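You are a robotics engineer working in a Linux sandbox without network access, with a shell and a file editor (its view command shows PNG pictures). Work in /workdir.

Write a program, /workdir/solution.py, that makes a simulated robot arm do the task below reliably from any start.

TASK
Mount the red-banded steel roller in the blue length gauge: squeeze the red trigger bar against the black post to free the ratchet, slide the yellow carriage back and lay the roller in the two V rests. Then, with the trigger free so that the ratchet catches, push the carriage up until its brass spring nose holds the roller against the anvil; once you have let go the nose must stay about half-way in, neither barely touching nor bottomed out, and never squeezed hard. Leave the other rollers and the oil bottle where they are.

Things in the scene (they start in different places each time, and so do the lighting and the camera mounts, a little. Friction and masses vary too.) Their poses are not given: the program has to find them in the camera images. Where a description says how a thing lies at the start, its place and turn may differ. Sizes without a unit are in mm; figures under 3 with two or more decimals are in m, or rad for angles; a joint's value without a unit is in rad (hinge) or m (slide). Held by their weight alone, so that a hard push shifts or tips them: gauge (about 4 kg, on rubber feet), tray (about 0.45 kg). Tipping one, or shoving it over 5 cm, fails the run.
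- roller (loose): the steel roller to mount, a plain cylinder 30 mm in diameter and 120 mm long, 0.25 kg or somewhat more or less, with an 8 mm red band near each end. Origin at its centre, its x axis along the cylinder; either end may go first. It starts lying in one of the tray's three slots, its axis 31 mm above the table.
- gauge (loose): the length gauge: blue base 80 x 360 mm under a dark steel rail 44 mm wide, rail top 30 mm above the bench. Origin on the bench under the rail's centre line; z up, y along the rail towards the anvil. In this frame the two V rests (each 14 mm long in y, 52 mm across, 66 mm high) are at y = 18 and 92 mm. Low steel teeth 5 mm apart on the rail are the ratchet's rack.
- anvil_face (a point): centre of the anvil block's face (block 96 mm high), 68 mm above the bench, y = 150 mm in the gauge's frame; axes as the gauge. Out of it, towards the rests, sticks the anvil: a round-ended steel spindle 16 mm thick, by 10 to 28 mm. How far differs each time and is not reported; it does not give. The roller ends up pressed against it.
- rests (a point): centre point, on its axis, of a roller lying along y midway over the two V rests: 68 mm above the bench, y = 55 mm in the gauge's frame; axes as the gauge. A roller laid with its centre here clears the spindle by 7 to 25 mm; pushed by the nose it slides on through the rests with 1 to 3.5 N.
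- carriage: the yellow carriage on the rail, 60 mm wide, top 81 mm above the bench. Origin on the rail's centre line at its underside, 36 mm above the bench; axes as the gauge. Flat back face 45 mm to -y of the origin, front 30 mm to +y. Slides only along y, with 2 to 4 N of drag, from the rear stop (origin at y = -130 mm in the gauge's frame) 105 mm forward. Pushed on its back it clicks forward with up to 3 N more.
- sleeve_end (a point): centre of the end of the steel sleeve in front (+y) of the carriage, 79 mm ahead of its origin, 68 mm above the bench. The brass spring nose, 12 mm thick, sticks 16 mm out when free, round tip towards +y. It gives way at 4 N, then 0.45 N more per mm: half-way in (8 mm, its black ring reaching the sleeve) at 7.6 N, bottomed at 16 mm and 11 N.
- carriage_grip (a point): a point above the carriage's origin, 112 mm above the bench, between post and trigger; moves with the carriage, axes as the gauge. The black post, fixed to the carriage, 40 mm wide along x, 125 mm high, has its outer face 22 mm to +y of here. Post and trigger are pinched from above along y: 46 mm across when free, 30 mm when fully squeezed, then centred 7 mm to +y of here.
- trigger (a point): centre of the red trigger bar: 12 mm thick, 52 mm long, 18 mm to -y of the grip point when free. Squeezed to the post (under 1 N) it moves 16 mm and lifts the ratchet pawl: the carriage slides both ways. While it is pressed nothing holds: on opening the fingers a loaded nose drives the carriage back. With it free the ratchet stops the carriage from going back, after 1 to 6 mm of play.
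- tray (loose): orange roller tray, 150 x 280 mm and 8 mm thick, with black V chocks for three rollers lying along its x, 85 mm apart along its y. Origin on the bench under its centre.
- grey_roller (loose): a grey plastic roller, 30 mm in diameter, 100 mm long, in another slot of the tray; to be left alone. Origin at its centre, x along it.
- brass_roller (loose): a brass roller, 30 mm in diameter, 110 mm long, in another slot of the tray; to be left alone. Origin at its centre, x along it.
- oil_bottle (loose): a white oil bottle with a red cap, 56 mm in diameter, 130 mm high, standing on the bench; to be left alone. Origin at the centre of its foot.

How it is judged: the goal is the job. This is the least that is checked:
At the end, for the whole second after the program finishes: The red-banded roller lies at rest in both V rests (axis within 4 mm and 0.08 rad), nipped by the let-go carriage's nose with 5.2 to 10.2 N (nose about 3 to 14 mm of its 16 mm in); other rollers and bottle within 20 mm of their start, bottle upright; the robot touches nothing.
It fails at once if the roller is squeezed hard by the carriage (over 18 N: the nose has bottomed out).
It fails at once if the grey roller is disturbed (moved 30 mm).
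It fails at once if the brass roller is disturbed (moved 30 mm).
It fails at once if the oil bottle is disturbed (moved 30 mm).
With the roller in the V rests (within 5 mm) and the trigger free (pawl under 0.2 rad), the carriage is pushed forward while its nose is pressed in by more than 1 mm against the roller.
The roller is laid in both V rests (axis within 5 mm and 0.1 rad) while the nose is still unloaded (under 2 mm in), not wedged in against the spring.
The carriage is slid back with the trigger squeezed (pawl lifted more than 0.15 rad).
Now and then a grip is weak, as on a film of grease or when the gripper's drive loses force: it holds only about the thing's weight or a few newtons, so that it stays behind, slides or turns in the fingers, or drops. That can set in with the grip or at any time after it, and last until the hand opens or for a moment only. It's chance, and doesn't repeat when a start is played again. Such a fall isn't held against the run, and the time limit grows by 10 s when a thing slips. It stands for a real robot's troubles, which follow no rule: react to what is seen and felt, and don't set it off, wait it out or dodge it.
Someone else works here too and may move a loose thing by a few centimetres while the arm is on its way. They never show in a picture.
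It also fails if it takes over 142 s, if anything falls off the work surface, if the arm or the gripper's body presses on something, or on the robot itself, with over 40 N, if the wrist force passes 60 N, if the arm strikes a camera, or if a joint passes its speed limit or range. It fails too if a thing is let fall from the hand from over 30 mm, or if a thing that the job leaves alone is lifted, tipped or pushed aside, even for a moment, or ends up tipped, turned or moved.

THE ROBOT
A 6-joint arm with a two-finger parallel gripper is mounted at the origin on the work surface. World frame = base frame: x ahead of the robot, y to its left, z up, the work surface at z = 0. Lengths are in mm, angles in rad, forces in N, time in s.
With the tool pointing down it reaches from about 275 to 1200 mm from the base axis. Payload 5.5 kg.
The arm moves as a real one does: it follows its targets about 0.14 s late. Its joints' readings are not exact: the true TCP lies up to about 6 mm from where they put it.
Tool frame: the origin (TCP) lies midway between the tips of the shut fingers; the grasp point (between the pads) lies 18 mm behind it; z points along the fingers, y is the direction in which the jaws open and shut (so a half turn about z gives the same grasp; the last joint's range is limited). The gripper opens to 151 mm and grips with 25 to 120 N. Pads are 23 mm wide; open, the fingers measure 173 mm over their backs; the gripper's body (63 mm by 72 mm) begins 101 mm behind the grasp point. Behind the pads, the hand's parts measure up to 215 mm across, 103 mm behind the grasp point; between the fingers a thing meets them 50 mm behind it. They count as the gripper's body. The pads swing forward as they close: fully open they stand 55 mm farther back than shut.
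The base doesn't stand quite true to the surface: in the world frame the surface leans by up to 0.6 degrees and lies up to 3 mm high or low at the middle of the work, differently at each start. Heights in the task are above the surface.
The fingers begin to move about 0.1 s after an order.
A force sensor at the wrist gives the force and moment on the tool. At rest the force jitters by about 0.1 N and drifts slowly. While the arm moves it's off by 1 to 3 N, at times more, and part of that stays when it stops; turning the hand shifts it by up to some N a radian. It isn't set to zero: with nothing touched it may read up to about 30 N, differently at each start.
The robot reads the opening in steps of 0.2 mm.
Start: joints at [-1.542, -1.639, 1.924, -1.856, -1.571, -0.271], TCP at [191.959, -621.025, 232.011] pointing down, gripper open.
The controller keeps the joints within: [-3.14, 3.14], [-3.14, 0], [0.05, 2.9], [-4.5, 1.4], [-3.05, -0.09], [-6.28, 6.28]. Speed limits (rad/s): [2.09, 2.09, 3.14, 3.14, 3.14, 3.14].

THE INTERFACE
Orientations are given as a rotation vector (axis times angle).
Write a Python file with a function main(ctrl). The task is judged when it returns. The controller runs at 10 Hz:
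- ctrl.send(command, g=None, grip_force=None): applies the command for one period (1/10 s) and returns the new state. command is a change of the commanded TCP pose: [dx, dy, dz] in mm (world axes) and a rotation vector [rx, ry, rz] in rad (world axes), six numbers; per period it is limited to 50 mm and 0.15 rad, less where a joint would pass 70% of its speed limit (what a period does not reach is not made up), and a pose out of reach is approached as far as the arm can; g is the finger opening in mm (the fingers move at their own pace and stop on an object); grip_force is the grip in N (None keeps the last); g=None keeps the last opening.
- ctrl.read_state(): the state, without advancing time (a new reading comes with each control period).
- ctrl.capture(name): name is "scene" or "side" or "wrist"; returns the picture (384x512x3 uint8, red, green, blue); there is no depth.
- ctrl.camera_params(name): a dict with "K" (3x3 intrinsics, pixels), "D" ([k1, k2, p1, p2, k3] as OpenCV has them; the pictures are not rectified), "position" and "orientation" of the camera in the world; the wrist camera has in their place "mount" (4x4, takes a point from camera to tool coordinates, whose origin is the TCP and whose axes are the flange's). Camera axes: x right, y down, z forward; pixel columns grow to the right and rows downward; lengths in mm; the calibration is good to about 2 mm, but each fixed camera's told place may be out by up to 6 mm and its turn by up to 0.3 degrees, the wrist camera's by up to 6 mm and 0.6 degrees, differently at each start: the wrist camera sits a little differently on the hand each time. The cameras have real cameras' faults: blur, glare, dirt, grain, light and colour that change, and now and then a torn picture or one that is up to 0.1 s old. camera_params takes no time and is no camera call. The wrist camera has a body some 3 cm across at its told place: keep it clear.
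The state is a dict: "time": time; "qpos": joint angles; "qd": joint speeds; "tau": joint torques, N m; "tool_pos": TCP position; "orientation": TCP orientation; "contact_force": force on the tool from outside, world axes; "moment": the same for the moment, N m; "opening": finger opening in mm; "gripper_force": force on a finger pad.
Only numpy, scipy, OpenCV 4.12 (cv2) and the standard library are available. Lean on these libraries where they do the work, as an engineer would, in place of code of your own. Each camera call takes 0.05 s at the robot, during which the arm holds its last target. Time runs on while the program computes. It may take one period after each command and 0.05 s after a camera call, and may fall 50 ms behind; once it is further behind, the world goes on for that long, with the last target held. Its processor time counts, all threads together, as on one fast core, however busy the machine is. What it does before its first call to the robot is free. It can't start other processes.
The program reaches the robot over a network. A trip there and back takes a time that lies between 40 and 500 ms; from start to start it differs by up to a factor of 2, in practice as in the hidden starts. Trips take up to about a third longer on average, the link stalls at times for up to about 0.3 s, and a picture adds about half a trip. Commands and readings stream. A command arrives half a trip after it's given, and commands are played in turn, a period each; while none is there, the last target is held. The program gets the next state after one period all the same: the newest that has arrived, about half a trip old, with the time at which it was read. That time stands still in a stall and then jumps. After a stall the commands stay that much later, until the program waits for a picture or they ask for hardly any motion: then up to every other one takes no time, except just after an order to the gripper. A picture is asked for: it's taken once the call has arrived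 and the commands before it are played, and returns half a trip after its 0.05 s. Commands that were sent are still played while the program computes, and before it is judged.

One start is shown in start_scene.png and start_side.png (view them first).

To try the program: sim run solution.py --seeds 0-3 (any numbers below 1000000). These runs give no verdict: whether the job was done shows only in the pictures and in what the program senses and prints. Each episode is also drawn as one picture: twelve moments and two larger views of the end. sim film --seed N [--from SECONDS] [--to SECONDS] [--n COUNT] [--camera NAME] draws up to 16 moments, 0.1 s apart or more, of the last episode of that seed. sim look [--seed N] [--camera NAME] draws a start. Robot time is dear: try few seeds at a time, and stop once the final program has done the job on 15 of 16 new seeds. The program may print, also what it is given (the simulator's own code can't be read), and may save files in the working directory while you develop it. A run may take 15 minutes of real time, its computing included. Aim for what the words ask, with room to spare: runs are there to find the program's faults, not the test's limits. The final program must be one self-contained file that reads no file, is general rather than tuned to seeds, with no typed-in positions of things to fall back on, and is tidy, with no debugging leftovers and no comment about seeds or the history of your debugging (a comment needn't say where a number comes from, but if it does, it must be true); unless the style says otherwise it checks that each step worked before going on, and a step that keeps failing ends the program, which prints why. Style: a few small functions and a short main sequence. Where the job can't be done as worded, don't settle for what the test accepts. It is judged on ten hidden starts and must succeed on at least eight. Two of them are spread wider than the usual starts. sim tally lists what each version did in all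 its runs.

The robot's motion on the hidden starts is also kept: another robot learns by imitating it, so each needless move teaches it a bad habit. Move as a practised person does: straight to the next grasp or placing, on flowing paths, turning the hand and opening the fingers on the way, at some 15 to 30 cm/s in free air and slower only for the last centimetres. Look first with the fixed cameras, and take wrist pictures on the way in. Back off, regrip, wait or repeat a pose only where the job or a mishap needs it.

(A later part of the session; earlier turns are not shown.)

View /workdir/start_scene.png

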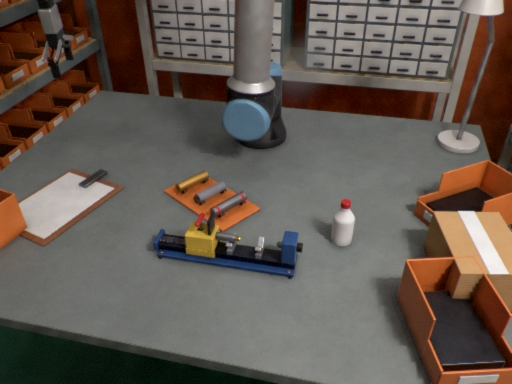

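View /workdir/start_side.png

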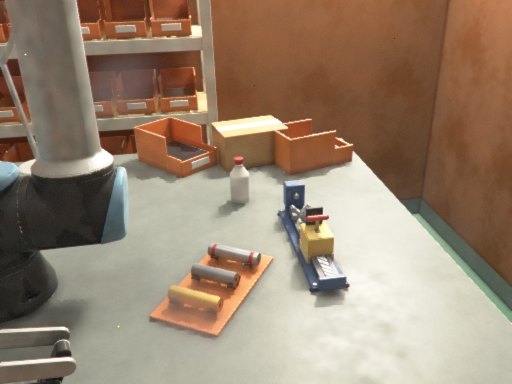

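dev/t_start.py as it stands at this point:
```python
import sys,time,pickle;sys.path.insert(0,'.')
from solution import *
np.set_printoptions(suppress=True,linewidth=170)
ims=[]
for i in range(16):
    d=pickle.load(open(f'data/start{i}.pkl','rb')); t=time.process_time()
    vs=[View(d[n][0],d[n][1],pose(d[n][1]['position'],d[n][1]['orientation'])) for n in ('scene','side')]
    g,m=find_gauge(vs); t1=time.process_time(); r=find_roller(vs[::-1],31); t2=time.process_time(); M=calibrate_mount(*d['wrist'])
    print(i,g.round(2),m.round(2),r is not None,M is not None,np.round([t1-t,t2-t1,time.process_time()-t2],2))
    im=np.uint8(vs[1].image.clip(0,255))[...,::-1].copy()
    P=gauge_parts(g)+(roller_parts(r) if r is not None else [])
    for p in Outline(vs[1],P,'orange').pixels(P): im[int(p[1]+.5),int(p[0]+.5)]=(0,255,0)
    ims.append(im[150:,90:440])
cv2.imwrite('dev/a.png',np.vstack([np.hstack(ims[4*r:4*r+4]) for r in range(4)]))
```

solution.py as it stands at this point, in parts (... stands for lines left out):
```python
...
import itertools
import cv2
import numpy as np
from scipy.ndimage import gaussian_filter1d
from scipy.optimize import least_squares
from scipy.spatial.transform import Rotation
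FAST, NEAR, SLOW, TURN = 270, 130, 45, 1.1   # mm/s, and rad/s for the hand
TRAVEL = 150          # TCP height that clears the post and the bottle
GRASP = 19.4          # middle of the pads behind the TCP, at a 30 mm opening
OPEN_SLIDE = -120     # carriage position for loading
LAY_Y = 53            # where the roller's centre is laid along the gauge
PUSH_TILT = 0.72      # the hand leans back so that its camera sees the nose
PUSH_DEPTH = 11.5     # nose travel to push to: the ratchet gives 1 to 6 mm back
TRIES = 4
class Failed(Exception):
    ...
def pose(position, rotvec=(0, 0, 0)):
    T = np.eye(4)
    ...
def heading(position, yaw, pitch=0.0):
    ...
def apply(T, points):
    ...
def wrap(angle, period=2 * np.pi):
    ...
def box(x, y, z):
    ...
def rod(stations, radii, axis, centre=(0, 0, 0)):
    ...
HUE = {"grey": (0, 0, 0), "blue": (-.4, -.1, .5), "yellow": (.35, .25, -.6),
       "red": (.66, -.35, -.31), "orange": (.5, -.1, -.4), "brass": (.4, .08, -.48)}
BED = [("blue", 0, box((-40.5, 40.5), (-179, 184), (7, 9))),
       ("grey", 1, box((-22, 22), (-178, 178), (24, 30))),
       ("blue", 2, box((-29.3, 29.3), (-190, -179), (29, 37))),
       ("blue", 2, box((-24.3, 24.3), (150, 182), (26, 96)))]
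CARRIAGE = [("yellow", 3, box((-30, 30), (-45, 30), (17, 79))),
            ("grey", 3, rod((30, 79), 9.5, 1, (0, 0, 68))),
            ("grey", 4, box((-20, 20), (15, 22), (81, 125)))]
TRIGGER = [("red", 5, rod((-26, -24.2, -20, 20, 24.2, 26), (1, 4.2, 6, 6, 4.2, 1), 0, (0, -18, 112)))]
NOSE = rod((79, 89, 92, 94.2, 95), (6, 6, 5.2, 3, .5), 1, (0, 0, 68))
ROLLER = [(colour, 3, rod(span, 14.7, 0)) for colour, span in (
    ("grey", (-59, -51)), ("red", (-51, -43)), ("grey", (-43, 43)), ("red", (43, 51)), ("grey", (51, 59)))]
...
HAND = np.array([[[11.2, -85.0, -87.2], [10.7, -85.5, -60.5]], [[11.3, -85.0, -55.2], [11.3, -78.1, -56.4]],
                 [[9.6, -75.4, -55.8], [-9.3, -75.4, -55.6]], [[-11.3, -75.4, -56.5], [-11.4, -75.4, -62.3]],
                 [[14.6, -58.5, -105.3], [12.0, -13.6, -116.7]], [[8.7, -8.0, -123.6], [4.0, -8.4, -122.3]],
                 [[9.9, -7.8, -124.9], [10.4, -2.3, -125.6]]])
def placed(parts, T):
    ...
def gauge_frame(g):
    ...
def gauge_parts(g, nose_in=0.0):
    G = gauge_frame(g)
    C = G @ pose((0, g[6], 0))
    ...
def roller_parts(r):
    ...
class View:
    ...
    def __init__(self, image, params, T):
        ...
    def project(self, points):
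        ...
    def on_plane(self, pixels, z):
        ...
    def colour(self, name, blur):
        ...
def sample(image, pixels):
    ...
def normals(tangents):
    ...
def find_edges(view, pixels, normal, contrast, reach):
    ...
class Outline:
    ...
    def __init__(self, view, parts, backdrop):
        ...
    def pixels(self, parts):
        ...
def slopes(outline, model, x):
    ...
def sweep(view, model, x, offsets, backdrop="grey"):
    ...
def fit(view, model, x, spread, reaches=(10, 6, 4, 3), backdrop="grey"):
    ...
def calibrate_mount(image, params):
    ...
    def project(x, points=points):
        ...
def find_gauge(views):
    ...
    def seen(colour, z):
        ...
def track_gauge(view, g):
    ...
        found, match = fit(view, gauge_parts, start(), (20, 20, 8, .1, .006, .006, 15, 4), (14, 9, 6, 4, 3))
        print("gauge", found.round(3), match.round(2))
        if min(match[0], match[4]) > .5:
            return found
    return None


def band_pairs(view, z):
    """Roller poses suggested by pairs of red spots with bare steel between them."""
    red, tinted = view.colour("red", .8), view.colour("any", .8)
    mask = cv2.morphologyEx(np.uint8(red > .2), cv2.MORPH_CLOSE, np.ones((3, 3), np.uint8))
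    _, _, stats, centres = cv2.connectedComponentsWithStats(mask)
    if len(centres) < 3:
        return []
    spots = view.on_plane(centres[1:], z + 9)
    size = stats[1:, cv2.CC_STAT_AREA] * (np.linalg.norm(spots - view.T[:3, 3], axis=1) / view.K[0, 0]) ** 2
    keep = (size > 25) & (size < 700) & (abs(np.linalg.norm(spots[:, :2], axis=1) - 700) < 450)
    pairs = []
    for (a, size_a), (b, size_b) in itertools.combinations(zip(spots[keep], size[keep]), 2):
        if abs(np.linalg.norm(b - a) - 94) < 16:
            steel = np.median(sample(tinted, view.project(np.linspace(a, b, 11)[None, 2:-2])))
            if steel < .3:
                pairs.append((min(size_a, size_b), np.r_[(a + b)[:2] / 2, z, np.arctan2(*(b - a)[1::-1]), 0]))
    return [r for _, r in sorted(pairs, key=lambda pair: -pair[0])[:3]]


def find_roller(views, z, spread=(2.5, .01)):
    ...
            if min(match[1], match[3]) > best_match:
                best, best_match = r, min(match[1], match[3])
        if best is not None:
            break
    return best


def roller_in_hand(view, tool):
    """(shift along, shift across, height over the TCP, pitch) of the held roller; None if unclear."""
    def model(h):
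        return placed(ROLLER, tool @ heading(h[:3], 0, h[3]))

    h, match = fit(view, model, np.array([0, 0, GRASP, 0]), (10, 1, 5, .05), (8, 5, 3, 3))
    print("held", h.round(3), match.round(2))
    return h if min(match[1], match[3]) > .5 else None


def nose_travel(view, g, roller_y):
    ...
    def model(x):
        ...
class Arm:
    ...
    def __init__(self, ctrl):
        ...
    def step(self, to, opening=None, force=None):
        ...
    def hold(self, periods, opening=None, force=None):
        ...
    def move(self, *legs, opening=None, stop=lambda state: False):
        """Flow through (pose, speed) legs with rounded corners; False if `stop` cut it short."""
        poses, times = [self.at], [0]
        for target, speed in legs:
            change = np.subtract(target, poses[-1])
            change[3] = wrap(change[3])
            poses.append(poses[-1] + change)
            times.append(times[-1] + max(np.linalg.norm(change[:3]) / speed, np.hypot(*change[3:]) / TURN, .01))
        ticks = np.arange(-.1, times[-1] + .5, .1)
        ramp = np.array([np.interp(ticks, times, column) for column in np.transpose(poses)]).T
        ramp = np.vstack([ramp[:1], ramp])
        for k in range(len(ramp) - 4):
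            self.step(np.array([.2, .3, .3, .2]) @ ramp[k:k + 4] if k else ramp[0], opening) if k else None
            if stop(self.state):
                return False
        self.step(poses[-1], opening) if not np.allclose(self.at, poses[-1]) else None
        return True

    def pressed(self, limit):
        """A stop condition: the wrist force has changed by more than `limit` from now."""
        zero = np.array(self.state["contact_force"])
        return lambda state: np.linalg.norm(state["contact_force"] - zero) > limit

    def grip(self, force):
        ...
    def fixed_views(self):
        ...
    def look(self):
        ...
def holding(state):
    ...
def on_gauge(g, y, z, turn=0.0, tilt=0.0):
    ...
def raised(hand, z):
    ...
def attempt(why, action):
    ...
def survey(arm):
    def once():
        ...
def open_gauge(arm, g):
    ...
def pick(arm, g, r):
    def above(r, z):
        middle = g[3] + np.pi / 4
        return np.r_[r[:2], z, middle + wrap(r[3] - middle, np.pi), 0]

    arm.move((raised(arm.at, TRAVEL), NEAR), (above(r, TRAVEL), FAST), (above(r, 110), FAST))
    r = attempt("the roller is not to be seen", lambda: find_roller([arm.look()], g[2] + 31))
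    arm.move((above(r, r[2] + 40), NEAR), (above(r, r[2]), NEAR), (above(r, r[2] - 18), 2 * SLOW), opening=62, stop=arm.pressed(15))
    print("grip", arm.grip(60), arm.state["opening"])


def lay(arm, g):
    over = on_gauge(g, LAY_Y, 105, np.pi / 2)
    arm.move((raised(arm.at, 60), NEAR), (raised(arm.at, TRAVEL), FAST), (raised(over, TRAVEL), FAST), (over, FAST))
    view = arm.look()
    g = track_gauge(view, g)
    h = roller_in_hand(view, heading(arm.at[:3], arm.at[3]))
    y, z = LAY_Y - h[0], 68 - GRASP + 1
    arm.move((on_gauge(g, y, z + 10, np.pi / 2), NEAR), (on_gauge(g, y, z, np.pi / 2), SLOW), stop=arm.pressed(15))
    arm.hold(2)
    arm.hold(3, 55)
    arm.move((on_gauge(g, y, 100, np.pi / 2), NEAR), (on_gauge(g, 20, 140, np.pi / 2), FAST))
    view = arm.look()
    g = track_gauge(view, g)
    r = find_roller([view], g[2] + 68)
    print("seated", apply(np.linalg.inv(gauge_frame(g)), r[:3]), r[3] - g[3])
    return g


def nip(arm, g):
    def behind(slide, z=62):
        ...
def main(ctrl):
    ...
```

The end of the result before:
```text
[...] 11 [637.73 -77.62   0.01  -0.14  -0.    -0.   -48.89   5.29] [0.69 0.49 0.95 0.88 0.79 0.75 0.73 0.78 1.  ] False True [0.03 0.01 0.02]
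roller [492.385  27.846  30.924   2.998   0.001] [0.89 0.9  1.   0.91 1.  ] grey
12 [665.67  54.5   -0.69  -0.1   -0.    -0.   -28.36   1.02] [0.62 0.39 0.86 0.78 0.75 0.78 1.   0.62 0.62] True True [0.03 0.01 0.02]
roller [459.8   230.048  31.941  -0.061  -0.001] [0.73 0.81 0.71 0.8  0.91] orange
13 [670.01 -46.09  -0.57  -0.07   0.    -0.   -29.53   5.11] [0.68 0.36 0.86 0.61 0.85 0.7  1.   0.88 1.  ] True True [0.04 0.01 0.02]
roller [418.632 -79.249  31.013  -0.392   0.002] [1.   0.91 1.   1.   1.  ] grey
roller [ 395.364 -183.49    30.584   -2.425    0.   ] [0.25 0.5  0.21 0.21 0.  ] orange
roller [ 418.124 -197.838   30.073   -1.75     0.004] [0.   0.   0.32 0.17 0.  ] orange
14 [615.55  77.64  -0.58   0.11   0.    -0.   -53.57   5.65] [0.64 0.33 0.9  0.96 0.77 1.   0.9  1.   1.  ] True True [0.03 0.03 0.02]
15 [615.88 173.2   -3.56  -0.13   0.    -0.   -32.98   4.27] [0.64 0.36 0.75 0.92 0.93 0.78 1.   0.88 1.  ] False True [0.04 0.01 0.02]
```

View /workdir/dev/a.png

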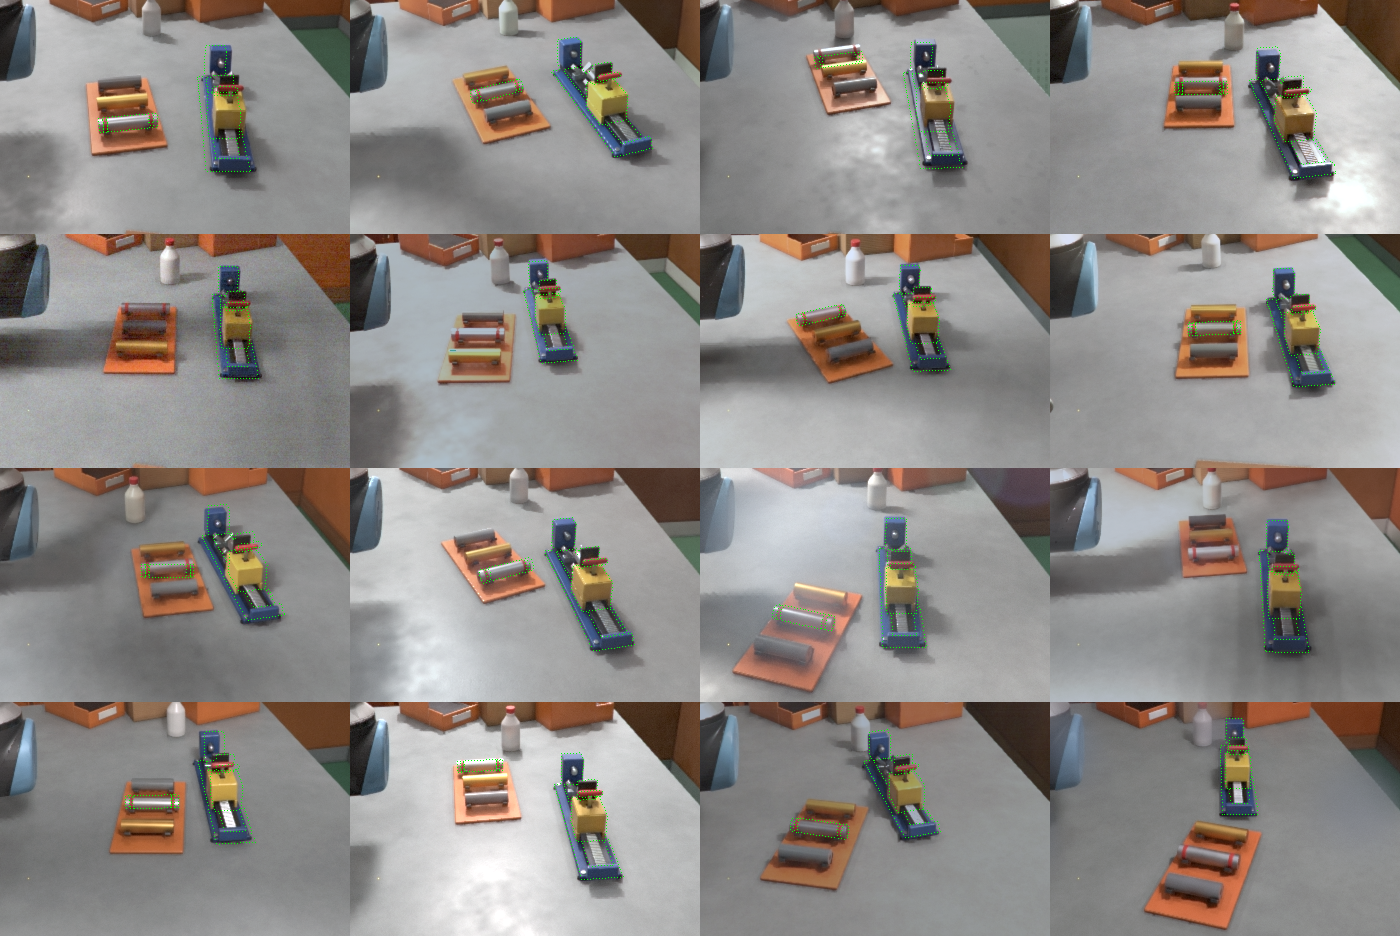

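```bash
cd /workdir; python3 - <<'E'
s=open('solution.py').read()
a=s.index('def band_pairs'); b=s.index('def roller_in_hand')
s=s[:a]+'''def banded_spot(view, z, centre, reach):
    """(score, roller) where the picture best shows two red bands on bare steel at height z."""
    cell, rim = 2.5, 24
    xs, ys = (np.arange(c - d, c + d, cell) for c, d in zip(centre, np.add(reach, rim * cell)))
    pixels = view.project(np.dstack(np.broadcast_arrays(xs[None], ys[:, None], z + 9.)))
    inside = (abs(pixels - (256, 192)) < (256, 192)).all(2)
    red, tinted = (sample(view.colour(name, .7), pixels) * inside for name in ("red", "any"))
    best = (-np.inf, None)
    for yaw in np.arange(0, np.pi, np.pi / 36):
        c, s = np.cos(yaw), np.sin(yaw)
        dy, dx = np.mgrid[-4:5, -4:5] * cell
        kernel = np.exp(-((dx * c + dy * s) / 2.5) ** 2 - ((dy * c - dx * s) / 8) ** 2)
        band, steel = (cv2.filter2D(m, -1, kernel / kernel.sum()) for m in (red, tinted))

        def at(m, along):
            i, j = rim + round(along * s / cell), rim + round(along * c / cell)
            return m[i:i + len(ys) - 2 * rim, j:j + len(xs) - 2 * rim]

        ends = [at(band, 47 * e) - np.maximum(at(band, 36 * e), .5 * at(band, 56 * e)) for e in (-1, 1)]
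        score = np.minimum(*ends) - .4 * np.max([at(steel, along) for along in (-30, -15, 0, 15, 30)], 0)
        i, j = np.unravel_index(score.argmax(), score.shape)
        if score[i, j] > best[0]:
            best = score[i, j], np.array([xs[j + rim], ys[i + rim], z, yaw, 0])
    return best


def find_roller(views, z, centre=(650, 0), reach=(380, 520), spread=(2.5, .01)):
    """The roller lying at about height z within `reach` of `centre`; None if it is not seen."""
    for view in views:
        score, r = banded_spot(view, z, centre, reach)
        around = view.project(apply(heading(r[:3], r[3]), box((-25, 0, 25), (-42, 42), (-23,))))
        backdrop = "orange" if np.median(sample(view.colour("blue", 1), around[None])) < -.3 else "grey"
        r, match = fit(view, roller_parts, r, (10, 10, spread[0], .2, spread[1]), (5, 4, 3, 3), backdrop)
        print("roller", round(score, 2), r.round(3), match.round(2), backdrop)
        if score > .03 and min(match[1], match[3]) > .4:
            return r
    return None


'''+s[b:]
s=s.replace("find_roller([arm.look()], g[2] + 31)","find_roller([arm.look()], g[2] + 31, r[:2], (120, 120))").replace("find_roller([view], g[2] + 68)","find_roller([view], g[2] + 68, on_gauge(g, LAY_Y, 68)[:2], (50, 50))")
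open('solution.py','w').write(s)
E
sed -i 's/t2=time.process_time();/t2=time.process_time(); find_roller(vs[:1],31);/' dev/t_start.py; OMP_NUM_THREADS=1 python3 dev/t_start.py | cut -c1-150
```

```text
roller 0.4 [444.7   -85.704  30.518   0.007   0.004] [0.94 0.91 0.96 0.89 0.93] orange
roller 0.2 [426.999 -91.881  30.862   0.037  -0.001] [1.   1.   0.83 1.   1.  ] orange
0 [643.88 -58.33  -0.02  -0.14   0.    -0.   -45.96   2.64] [0.74 0.45 0.95 0.74 0.88 0.9  0.9  0.78 1.  ] True True [0.04 0.09 0.1 ]
roller 0.38 [487.719  48.796  31.182   0.258  -0.001] [1.   0.91 0.9  0.91 1.  ] grey
roller 0.15 [494.239  52.831  30.713   0.248   0.   ] [1.   1.   0.86 0.   0.89] orange
1 [706.15 -13.13  -6.91   0.14   0.    -0.   -41.75   3.68] [0.67 0.35 0.86 0.97 0.9  0.86 1.   1.   1.  ] True True [0.04 0.09 0.1 ]
roller 0.23 [496.891 223.62   30.729   0.048   0.002] [0.86 1.   0.71 0.64 0.6 ] orange
roller 0.11 [496.123 219.698  30.615   0.121   0.001] [0.   1.   0.81 1.   0.8 ] orange
2 [677.11 -41.77  -8.89  -0.12   0.     0.   -31.82   2.28] [0.68 0.34 0.86 0.78 0.81 0.64 0.91 0.78 1.  ] True True [0.03 0.08 0.1 ]
roller 0.28 [495.135  73.418  29.237   2.889   0.   ] [0.57 0.53 0.8  0.9  1.  ] grey
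roller 0.13 [502.219  90.098  30.847  -0.136   0.001] [0.33 1.   0.73 1.   0.64] orange
3 [663.43 -62.71  -2.16   0.02   0.    -0.   -39.38   4.52] [0.68 0.38 0.9  0.86 0.87 0.88 1.   0.88 0.92] True True [0.03 0.09 0.1 ]
roller 0.36 [467.163 129.444  31.019   3.067   0.001] [0.88 0.94 1.   0.75 0.6 ] grey
roller 0.14 [458.01  118.053  30.72    2.975  -0.   ] [0.89 1.   0.94 0.75 0.5 ] orange
4 [668.41  30.55   0.42  -0.13  -0.    -0.   -40.61   0.51] [0.72 0.47 0.95 0.65 0.9  0.9  1.   0.67 0.85] True True [0.03 0.08 0.1 ]
roller 0.35 [435.182  56.356  30.71    2.952   0.   ] [0.82 0.67 0.65 0.9  0.6 ] orange
roller 0.23 [436.972  45.411  30.673   2.898  -0.001] [1.   0.33 0.78 1.   0.  ] orange
5 [611.44 121.8   -0.96  -0.06   0.     0.   -33.28   7.34] [0.69 0.41 0.85 0.96 0.91 0.86 1.   0.75 0.83] True True [0.03 0.08 0.1 ]
roller 0.35 [422.366 143.203  31.621   0.388   0.001] [0.55 0.7  0.53 0.7  0.4 ] orange
roller 0.07 [424.538 108.14   30.684   0.387   0.001] [0.   1.   0.88 1.   0.8 ] orange
6 [659.05  84.37  -0.04  -0.04  -0.    -0.   -41.04   2.76] [0.71 0.42 0.81 0.64 0.84 0.86 1.   1.   1.  ] True True [0.03 0.08 0.1 ]
roller 0.43 [500.992  12.396  31.066   3.007   0.001] [1.   0.95 1.   1.   1.  ] grey
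roller 0.31 [497.296   5.513  30.717   2.954  -0.001] [0.91 1.   0.94 1.   0.  ] orange
7 [684.09 -22.65  -0.25  -0.08   0.    -0.   -41.27   0.61] [0.65 0.38 0.95 0.83 0.85 0.89 1.   0.88 0.92] True True [0.03 0.08 0.1 ]
roller 0.37 [535.607  26.609  30.768   0.073  -0.   ] [0.67 0.75 0.89 0.91 0.8 ] grey
roller 0.14 [544.866  34.176  30.753  -0.012   0.   ] [0.5  0.5  0.79 1.   0.92] orange
8 [703.22  20.11  -0.8    0.08   0.    -0.   -50.     4.6 ] [0.69 0.37 0.86 0.96 0.75 0.7  1.   0.5  1.  ] True True [0.03 0.08 0.1 ]
roller 0.27 [510.088   0.928  30.393   0.351  -0.005] [1.   1.   0.91 1.   0.5 ] orange
roller 0.12 [515.42    2.345  30.635   0.321   0.001] [0.   1.   0.71 0.75 0.91] orange
9 [678.16 -61.43  -4.31   0.09   0.    -0.   -31.64   2.5 ] [0.66 0.36 0.81 0.92 0.87 0.71 1.   0.86 1.  ] True True [0.03 0.08 0.1 ]
roller 0.18 [ 400.897 -140.102   31.265    2.723   -0.   ] [1.   0.75 1.   0.92 1.  ] grey
roller 0.11 [ 407.384 -147.142   30.591    2.686   -0.001] [0.9  0.88 0.86 1.   0.75] orange
10 [606.12 -41.06  -0.26  -0.11   0.    -0.   -46.21   0.34] [0.68 0.4  0.85 0.86 0.86 1.   1.   1.   0.85] True True [0.03 0.08 0.1 ]
roller 0.35 [505.793  76.039  31.111  -0.034   0.001] [0.87 0.84 0.67 0.77 0.82] orange
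roller 0.12 [506.131  70.407  30.714  -0.04    0.001] [1.   1.   0.81 0.75 0.64] orange
11 [637.73 -77.62   0.01  -0.14  -0.    -0.   -48.89   5.29] [0.69 0.49 0.95 0.88 0.79 0.75 0.73 0.78 1.  ] True True [0.03 0.08 0.1 ]
roller 0.4 [491.01   16.891  31.229  -0.148  -0.002] [1.   0.83 0.92 1.   1.  ] orange
roller 0.13 [505.241  16.314  30.751   2.891  -0.001] [0.82 0.8  0.68 0.67 0.33] orange
12 [665.67  54.5   -0.69  -0.1   -0.    -0.   -28.36   1.02] [0.62 0.39 0.86 0.78 0.75 0.78 1.   0.62 0.62] True True [0.03 0.08 0.1 ]
roller 0.27 [459.86  230.249  31.659   3.073   0.001] [0.85 0.86 0.75 0.82 0.69] orange
roller 0.2 [462.405 229.217  30.75   -0.086  -0.   ] [0.   0.   0.64 1.   0.75] orange
13 [670.01 -46.09  -0.57  -0.07   0.    -0.   -29.53   5.11] [0.68 0.36 0.86 0.61 0.85 0.7  1.   0.88 1.  ] True True [0.03 0.08 0.1 ]
roller 0.43 [418.709 -79.246  31.033   2.744  -0.002] [1.   1.   1.   0.91 1.  ] grey
roller 0.25 [425.042 -72.073  30.761   2.786  -0.001] [1.   1.   0.84 0.75 0.2 ] orange
14 [615.55  77.64  -0.58   0.11   0.    -0.   -53.57   5.65] [0.64 0.33 0.9  0.96 0.77 1.   0.9  1.   1.  ] True True [0.03 0.08 0.1 ]
roller 0.53 [ 500.77  -174.366   31.069    2.635   -0.002] [0.8  0.92 1.   0.82 1.  ] grey
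roller 0.24 [ 512.225 -161.7     30.815    2.69    -0.002] [0.8  1.   0.64 0.75 0.5 ] orange
15 [615.88 173.2   -3.56  -0.13   0.    -0.   -32.98   4.27] [0.64 0.36 0.75 0.92 0.93 0.78 1.   0.88 1.  ] True True [0.03 0.08 0.1 ]
```

```bash
cd /workdir; python3 - <<'E'
s=open('solution.py').read()
a=s.index('        ticks = np.arange(-.1'); b=s.index('    def pressed')
s=s[:a]+'''        ticks = np.arange(-2, np.ceil(times[-1] * 10) + 4) / 10
        path = [np.convolve(np.interp(ticks, times, axis), (.2, .3, .3, .2), "valid") for axis in np.transpose(poses)]
        for point in np.transpose(path):
            self.step(point, opening)
            if stop(self.state):
                return False
        return True

'''+s[b:]
open('solution.py','w').write(s)
E
cat > dev/mk.sh <<'E'
#!/bin/bash
# builds dev/run.py = solution + recorder (+ optional extra file)
cat /workdir/solution.py > /workdir/dev/run.py
cat >> /workdir/dev/run.py <<'X'

np.set_printoptions(suppress=True,linewidth=170)
import pickle, traceback
_main=main
class Rec:
    def __init__(s,c): s.c=c; s.log=[]; s.pics=[]; s.cmd=np.array(c.read_state()['tool_pos'],float)
    def send(s,cmd,g=None,f=None):
        st=s.c.send(cmd,g,f); s.cmd=s.cmd+cmd[:3]; s.log.append((s.cmd,g,st)); return st
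    def read_state(s): return s.c.read_state()
    def camera_params(s,n): return s.c.camera_params(n)
    def capture(s,n):
        im=s.c.capture(n); s.pics.append((n,im,s.c.camera_params(n),s.c.read_state())); print('[pic %d %s t=%.1f]'%(len(s.pics)-1,n,s.pics[-1][3]['time'])); return im
def main(ctrl):
    r=Rec(ctrl)
    try: _main(r)
    except Exception: print(traceback.format_exc())
    name='/workdir/data/tmp_%08x.pkl'%int(r.pics[0][1].sum()); pickle.dump((r.log,r.pics),open(name,'wb')); print(name)
X
[ -n "$2" ] && cat $2 >> /workdir/dev/run.py
cd /workdir; sim run dev/run.py --seeds $1 > dev/last.log; python3 - <<'X'
import re,os
t=open('/workdir/dev/last.log').read()
for blk in re.split(r'(?m)^(?=seed \d+:)',t):
    m=re.match(r'seed (\d+):',blk); f=re.search(r'/workdir/data/tmp_\S+',blk)
    if m and f: os.rename(f.group(0),f'/workdir/data/run{m.group(1)}.pkl')
print(re.sub(r'\s+/workdir/data/tmp_\S+','',t))
X
E
chmod +x dev/mk.sh
cat > dev/show.py <<'E'
import sys,pickle,cv2,numpy as np
log,pics=pickle.load(open(f'/workdir/data/run{sys.argv[1]}.pkl','rb'))
idx=[int(a) for a in sys.argv[2:]] or range(3,len(pics))
ims=[cv2.putText(pics[i][1][...,::-1].copy(),str(i),(5,20),0,.7,(0,255,0),2) for i in idx]; ims+=[ims[0]*0]*(-len(ims)%3)
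cv2.imwrite('/workdir/dev/a.png',np.vstack([np.hstack(ims[i:i+3]) for i in range(0,len(ims),3)]))
E
cat > dev/trace.py <<'E'
import sys,pickle,numpy as np
np.set_printoptions(precision=1,suppress=True,linewidth=170)
log,pics=pickle.load(open(f'/workdir/data/run{sys.argv[1]}.pkl','rb'))
for c,g,s in log:
    if float(sys.argv[2])<=s['time']<=float(sys.argv[3]): print('%.2f'%s['time'],c,g,s['tool_pos'],'o%.1f'%s['opening'],'gf%.0f'%s['gripper_force'],s['contact_force'])
E
dev/mk.sh 1; python3 dev/show.py 1
```

View /workdir/dev/a.png

```text
seed 1: ran (20.11 s, 0.58 s of it while the program computed)
  peaks (forces smoothed over 0.04 s; joint_speed as a share of its limit): {'wrist_N': 37.42, 'joint_speed': 0.34}
  printed:
    [pic 0 wrist t=0.4]
    [pic 1 scene t=1.0]
    [pic 2 side t=1.5]
    roller 0.38 [492.031  37.127  30.755   0.012   0.001] [1.   1.   0.79 0.18 0.  ] grey
    roller 0.15 [493.763  52.593  30.791   0.237   0.   ] [1.   1.   0.85 0.   0.89] orange
    survey [706.234 -13.043  -6.866   0.141   0.     -0.    -41.797   3.675] [0.66 0.34 0.9  0.97 0.88 0.86 1.   1.   1.  ]
    [pic 3 scene t=2.3]
    [pic 4 side t=2.9]
    roller 0.37 [492.278  34.317  30.896   0.003   0.   ] [0.78 0.8  0.61 0.18 0.  ] grey
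    roller 0.15 [495.255  52.973  30.677   0.233   0.001] [0.   1.   0.93 1.   0.9 ] orange
    survey [706.115 -13.108  -6.954   0.142   0.     -0.    -41.901   3.766] [0.66 0.34 0.86 0.97 0.9  0.86 1.   1.   1.  ]
    [pic 5 wrist t=7.1]
    gauge [708.332 -16.284  -0.357   0.133   0.007  -0.002 -40.407   3.63 ] [0.73 0.51 0.98 0.56 0.98 0.79 0.92 0.88 1.  ]
    grip False 23.009999999999998
    [pic 6 wrist t=13.1]
    roller 0.37 [486.561  48.402  25.823   0.202  -0.011] [0.56 0.88 0.86 1.   0.93] orange
    grip True 27.612
    [pic 7 wrist t=18.6]
    gauge [ 710.096  -16.541   -0.943    0.138    0.006    0.01  -130.52     3.63 ] [0.47 0.38 0.   0.94 0.09 0.19 0.   0.26 0.  ]
    gauge [ 710.096  -16.541   -0.943    0.138    0.006    0.01  -130.52     3.63 ] [0.47 0.38 0.   0.94 0.09 0.19 0.   0.26 0.  ]
    held [ 1.814  0.1   23.95   0.036] [1.   0.86 0.91 0.98 0.94]
    Traceback (most recent call last):
      File "/workdir/dev/run.py", line 533, in main
        try: _main(r)
             ~~~~~^^^
      File "/workdir/dev/run.py", line 515, in main
        gauge = lay(arm, gauge)
      File "/workdir/dev/run.py", line 475, in lay
        arm.move((on_gauge(g, y, z + 10, np.pi / 2), NEAR), (on_gauge(g, y, z, np.pi / 2), SLOW), stop=arm.pressed(15))
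                  ~~~~~~~~^^^^^^^^^^^^^^^^^^^^^^^^^
      File "/workdir/dev/run.py", line 415, in on_gauge
        return np.r_[apply(gauge_frame(g), (0, y, z)), g[3] + turn, tilt]
                           ~~~~~~~~~~~^^^
      File "/workdir/dev/run.py", line 84, in gauge_frame
        return heading(g[:3], g[3]) @ pose((0, 0, 0), (g[4], g[5], 0))
                       ~^^^^
    TypeError: 'NoneType' object is not subscriptable
seed 1 drawn, picture: /workdir/pics/film_18_1.png
1 run
```

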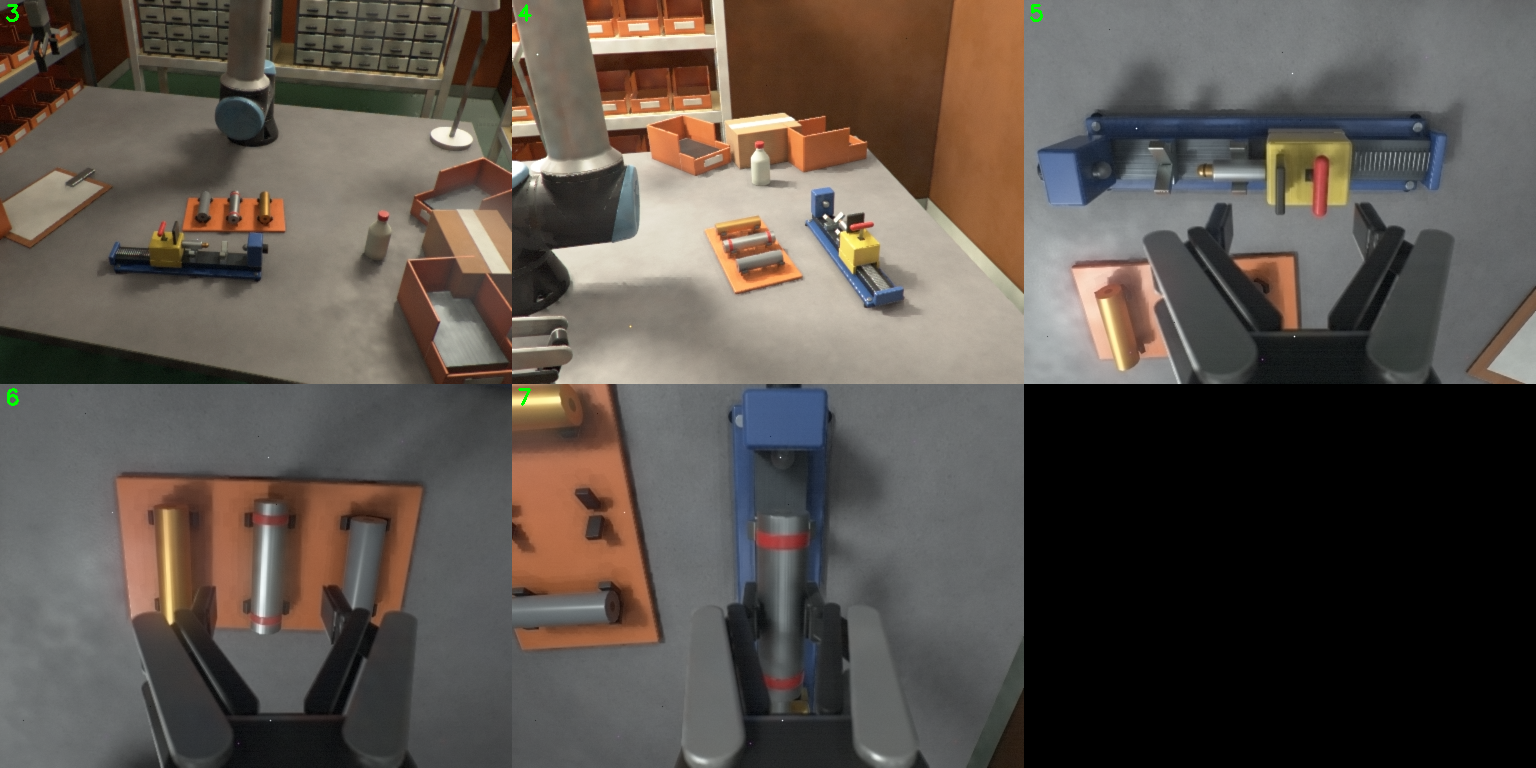

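```bash
cd /workdir; python3 dev/trace.py 1 7 18
```

```bash
cd /workdir; sim film --seed 1 --from 8 --to 11 --n 12
```

```text
7.26 [711.3 -48.2 155.5] None [711.  -47.7 158. ] o80.0 gf0 [ 1.6 -3.4 -2.7]
7.35 [711.8 -48.9 149.1] None [711.  -47.7 158. ] o80.0 gf0 [ 1.5 -3.6 -2.7]
7.45 [712.3 -49.7 138.8] None [711.  -47.7 158. ] o80.0 gf0 [ 1.7 -3.5 -2.7]
7.54 [712.6 -50.2 126.1] None [711.1 -47.7 158. ] o80.0 gf0 [ 1.4 -3.5 -2.4]
7.64 [712.6 -50.2 114.2] None [711.3 -48.  156.9] o80.0 gf0 [ 1.3 -3.5 -2.2]
7.73 [712.7 -50.1 104.1] None [711.6 -48.4 153.7] o80.0 gf0 [ 1.3 -3.6 -1.7]
7.82 [712.7 -50.1  97.2] None [712.  -49.  148.6] o80.0 gf0 [ 0.9 -3.2 -0.9]
7.96 [712.7 -50.   93.6] None [712.6 -49.9 134.5] o80.0 gf0 [ 2.1 -2.8 -2.1]
8.06 [712.7 -50.   92.4] None [712.7 -50.1 122.5] o80.0 gf0 [ 0.8 -2.1 -2.8]
8.11 [712.7 -50.   92.4] 10 [712.7 -50.1 116.8] o80.0 gf0 [ 1.5 -3.1 -2.7]
8.19 [712.7 -50.   92.4] 10 [712.6 -50.1 108.2] o80.0 gf0 [ 1.4 -2.6 -3.7]
8.33 [712.7 -50.   92.4] 10 [712.5 -50.   97.9] o80.0 gf0 [ 1.3 -3.5 -3. ]
8.46 [712.7 -50.   92.4] None [712.5 -50.   93.8] o80.0 gf0 [ 1.5 -3.3 -3.1]
8.54 [712.7 -50.   92.4] None [712.6 -50.   92.8] o77.3 gf0 [ 1.4 -3.2 -3.1]
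8.64 [712.7 -50.   92.4] None [712.6 -50.   92.5] o61.8 gf0 [ 1.4 -3.4 -2.7]
8.77 [712.7 -50.   92.4] None [712.7 -50.1  92.5] o41.8 gf0 [ 1.7 -3.9 -2.1]
8.82 [712.7 -50.   92.4] None [712.7 -50.1  92.5] o32.4 gf0 [ 1.5 -3.9 -2.1]
8.95 [712.7 -50.   92.4] None [712.9 -50.2  93.1] o23.0 gf31 [-3.8 -2.7  8.4]
9.04 [712.7 -50.   92.4] None [712.9 -50.2  93.1] o23.0 gf31 [-3.8 -2.8  8.1]
9.14 [713.  -52.6  92.4] None [712.9 -50.2  93.1] o23.0 gf31 [-3.6 -2.7  8.2]
9.25 [713.9 -59.   92.4] None [712.9 -50.2  93.1] o23.0 gf31 [-3.5 -2.6  8.1]
9.36 [715.3 -69.3  92.3] None [712.9 -50.2  93.1] o23.0 gf31 [-3.7 -2.8  8.1]
9.45 [717.  -82.2  92.2] None [712.9 -50.2  93.1] o23.0 gf31 [-3.7 -2.9  8.3]
9.55 [718.7 -95.1  92.1] None [712.9 -50.5  93. ] o23.0 gf31 [-4. -1.  9.]
9.65 [ 720.4 -108.    92. ] None [713.2 -52.6  93. ] o23.0 gf32 [-4.4 -0.4  9.6]
9.76 [ 721.8 -118.6   92. ] None [714.1 -58.7  93. ] o23.0 gf32 [-5.5  1.  11.6]
9.83 [ 722.8 -125.5   91.9] None [715.  -65.3  93. ] o23.0 gf33 [-6.1  1.4 12.7]
9.93 [ 723.2 -128.6   91.9] None [716.5 -76.7  93. ] o23.0 gf33 [-7.3  1.7 13.8]
10.06 [ 723.2 -128.9   91.9] None [718.6 -92.5  93. ] o23.0 gf33 [-8.3  1.6 16.4]
10.16 [ 723.2 -128.9   91.9] 70 [ 720.3 -105.    93. ] o23.0 gf33 [-9.9  0.2 17.5]
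10.26 [ 723.2 -128.9   91.9] 70 [ 721.7 -115.7   93. ] o23.0 gf32 [-9.2 -1.1 18.1]
10.36 [ 723.2 -128.9   91.9] 70 [ 722.7 -123.3   92.9] o23.0 gf32 [-9.2 -2.2 17.4]
10.46 [ 723.2 -128.9   94.5] None [ 723.2 -127.4   93. ] o23.0 gf31 [-9.3 -2.7 17. ]
10.55 [ 723.2 -128.9  101. ] None [ 723.4 -128.8   92.9] o23.0 gf31 [-9.2 -2.9 16.5]
10.64 [ 723.2 -128.9  111.4] None [ 723.3 -129.1   92.2] o35.9 gf0 [ 1.8 -4.  -3.5]
10.75 [ 723.2 -128.9  124.4] None [ 723.2 -128.9   91.9] o53.3 gf0 [ 1.7 -3.2 -2.6]
10.86 [ 721.  -127.1  136. ] None [ 723.1 -128.9   92.3] o69.4 gf0 [ 1.5 -3.1 -2.8]
10.96 [ 713.4 -121.1  144.4] None [ 723.1 -128.8   94.8] o69.9 gf0 [ 1.6 -3.1 -2.6]
11.03 [ 699.5 -110.   148.8] None [ 723.  -128.8   98.8] o69.9 gf0 [ 1.1 -3.6 -3. ]
11.09 [680.4 -94.7 150. ] None [ 723.  -128.8  103.4] o69.9 gf0 [ 1. -4. -3.]
11.25 [659.2 -77.9 150. ] None [ 722.9 -128.6  120.8] o69.9 gf0 [ 2.4 -3.2 -2.2]
11.36 [638.1 -61.  150. ] None [ 720.5 -126.7  133.2] o69.9 gf0 [ 2.7 -3.6 -2.1]
11.47 [617.  -44.2 150. ] None [ 712.7 -120.4  142.5] o69.9 gf0 [ 3.2 -4.4 -2.8]
11.55 [595.9 -27.3 150. ] None [ 702.2 -112.   146.9] o69.9 gf0 [ 2.3 -4.9 -1.1]
11.66 [574.8 -10.5 150. ] None [683.5 -97.  149.5] o69.9 gf0 [ 1.4 -4.7 -2.4]
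11.75 [553.7   6.3 150. ] None [665.  -82.2 150.1] o69.9 gf0 [ 1.8 -4.2 -2.1]
11.83 [532.6  23.2 150. ] None [647.7 -68.3 150.3] o69.9 gf0 [ 1.7 -3.4 -1.3]
11.90 [514.6  37.5 146.1] None [633.6 -57.1 150.3] o69.9 gf0 [ 1.1 -2.7 -1. ]
12.03 [502.3  47.3 136.1] None [607.3 -36.1 150.4] o69.9 gf0 [ 2.9 -3.9 -2.6]
12.14 [496.4  52.1 124.1] None [582.7 -16.4 150.4] o69.9 gf0 [ 1.9 -2.2 -3.1]
12.21 [495.3  53.  114.1] None [568.6  -5.2 150.4] o69.9 gf0 [ 1.7 -2.9 -1.6]
12.31 [495.3  53.  110. ] None [547.6  11.6 150.3] o69.9 gf0 [ 1.8 -3.  -2.6]
12.46 [495.3  53.  110. ] None [519.8  33.8 145.8] o69.9 gf0 [ 0.7 -2.3 -1.2]
12.56 [495.3  53.  110. ] None [506.8  44.1 137.3] o69.9 gf0 [ 1.  -2.4 -1.7]
13.27 [494.8  52.7 107.5] 62 [495.3  53.  110. ] o69.9 gf0 [ 1.5 -3.1 -2.7]
13.33 [493.5  52.1 101.1] 62 [495.3  53.  110. ] o69.9 gf0 [ 1.4 -3.2 -2.5]
13.46 [491.5  51.   91. ] 62 [495.3  53.  110. ] o69.9 gf0 [ 1.7 -3.2 -2.6]
13.53 [489.3  49.8  78.2] 62 [495.3  53.  110. ] o69.9 gf0 [ 1.5 -3.2 -2.2]
13.65 [487.7  49.   65.4] 62 [495.1  52.8 108.7] o62.5 gf0 [ 1.8 -3.1 -2.5]
13.77 [486.8  48.5  52.5] 62 [494.3  52.3 104.2] o61.9 gf0 [ 2.1 -3.2 -1.9]
13.85 [486.6  48.4  39.9] 62 [493.1  51.7  97.9] o61.9 gf0 [ 1.9 -2.9 -2.9]
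13.96 [486.6  48.4  28.3] 62 [491.   50.5  86.5] o61.9 gf0 [ 1.2 -2.5 -2. ]
14.05 [486.6  48.4  18.6] 62 [489.2  49.7  75.2] o61.9 gf0 [ 1.5 -4.  -1.9]
14.17 [486.6  48.4  12.1] 62 [487.7  48.9  60.4] o61.9 gf0 [ 2.  -3.4 -1. ]
14.26 [486.6  48.4   8.8] 62 [487.   48.5  48.8] o61.9 gf0 [ 1.  -4.  -1.7]
14.34 [486.6  48.4   7.8] 62 [486.8  48.4  38.5] o61.9 gf0 [ 1.1 -3.3 -2.2]
14.43 [486.6  48.4   7.8] 10 [486.7  48.4  29.2] o61.9 gf0 [ 1.7 -3.3 -3. ]
14.49 [486.6  48.4   7.8] 10 [486.6  48.4  22.7] o61.9 gf0 [ 1.4 -2.6 -3.5]
14.62 [486.6  48.4   7.8] 10 [486.4  48.4  13.8] o61.9 gf0 [ 1.5 -2.9 -3.2]
14.69 [486.6  48.4   7.8] None [486.4  48.4  10.7] o61.9 gf0 [ 1.6 -3.4 -3.2]
14.85 [486.6  48.4   7.8] None [486.5  48.4   8.1] o55.6 gf0 [ 1.4 -3.1 -2.6]
14.95 [486.6  48.4   7.8] None [486.5  48.4   7.9] o39.8 gf5 [-0.1 -2.4  4.5]
15.05 [486.6  48.4   7.8] None [488.2  48.    9.3] o27.6 gf65 [-3.4 -0.5 21.9]
15.16 [486.6  48.4   7.8] None [488.2  48.    9.2] o27.6 gf67 [-4.7 -0.9 26.2]
15.26 [486.6  48.4  10.4] None [488.2  48.    9.2] o27.6 gf67 [-4.6 -1.  26. ]
15.37 [486.6  48.4  16.9] None [488.2  48.    9.2] o27.6 gf67 [-4.7 -1.1 26.3]
15.43 [486.6  48.4  27.3] None [488.2  48.    9.2] o27.6 gf67 [-4.7 -1.  26.3]
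15.52 [486.6  48.4  40.3] None [488.2  48.    9.2] o27.6 gf67 [-4.6 -1.  26.1]
15.64 [486.6  48.4  56.1] None [487.5  48.2   9.6] o27.4 gf61 [ 2.5 -3.7 -5.4]
15.74 [486.6  48.4  76. ] None [486.2  48.5  12.1] o27.4 gf60 [ 1.2 -2.6 -7.3]
15.81 [486.6  48.4 100.2] None [486.1  48.5  16.4] o27.4 gf60 [ 1.6 -3.  -7.2]
15.96 [488.6  48.3 123.6] None [486.2  48.5  31.6] o27.4 gf60 [ 1.4 -3.5 -6. ]
16.05 [494.8  47.9 139.9] None [486.3  48.5  44.1] o27.4 gf60 [ 1.2 -3.6 -7.3]
16.13 [505.8  47.3 148.1] None [486.3  48.5  58. ] o27.4 gf60 [ 0.2 -3.6 -7.2]
16.27 [520.4  46.4 150. ] None [486.7  48.4  85. ] o27.4 gf60 [ 1.8 -2.1 -3.1]
16.35 [536.1  45.4 150. ] None [487.   48.4  98.4] o27.4 gf60 [ 0.3 -3.4 -7.2]
16.43 [551.9  44.5 150. ] None [487.9  48.4 112. ] o27.4 gf60 [ 0.9 -3.3 -5.6]
16.55 [567.6  43.5 150. ] None [494.4  47.9 133.6] o27.4 gf60 [ 0.2 -3.4 -5.1]
16.62 [583.3  42.6 150. ] None [500.3  47.6 141.3] o27.4 gf60 [ 1.1 -3.2 -4.2]
16.75 [599.   41.7 150. ] None [517.   46.6 148.4] o27.4 gf60 [ 0.1 -2.5 -4.5]
16.84 [614.7  40.7 150. ] None [530.5  45.8 149.6] o27.4 gf60 [ 1.8 -2.7 -6.7]
16.96 [630.5  39.8 150. ] None [548.5  44.7 149.9] o27.4 gf60 [ 1.4 -2.9 -4.1]
17.04 [646.2  38.8 150. ] None [561.5  43.9 149.9] o27.4 gf60 [ 0.5 -2.7 -6. ]
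17.17 [661.9  37.9 150. ] None [581.2  42.7 149.9] o27.4 gf60 [ 1.  -1.6 -6.1]
17.26 [677.6  37.  150. ] None [595.6  41.9 149.9] o27.4 gf60 [-0.4 -3.4 -6.7]
17.29 [690.2  36.2 144.6] None [600.8  41.5 149.9] o27.4 gf60 [ 0.6 -2.9 -6.2]
17.45 [698.1  35.7 132.9] None [625.7  40.1 149.9] o27.4 gf60 [-0.2 -2.2 -4.8]
17.52 [701.2  35.5 119.4] None [636.2  39.4 149.9] o27.4 gf60 [ 0.4 -1.8 -6.1]
17.64 [701.2  35.5 108.6] None [655.9  38.3 149.9] o27.4 gf60 [-1.5 -2.3 -6.1]
17.73 [701.2  35.5 105. ] None [668.9  37.5 149.6] o27.4 gf60 [ 0.4 -0.6 -5.1]
17.84 [701.2  35.5 105. ] None [684.8  36.5 145.4] o27.4 gf60 [ 0.2 -1.9 -4.3]
17.93 [701.2  35.5 105. ] None [692.9  36.  138. ] o27.4 gf60 [ 0.5 -2.  -4.9]
```

```text
picture: /workdir/pics/part_0_1.png
```

View /workdir/pics/part_0_1.png

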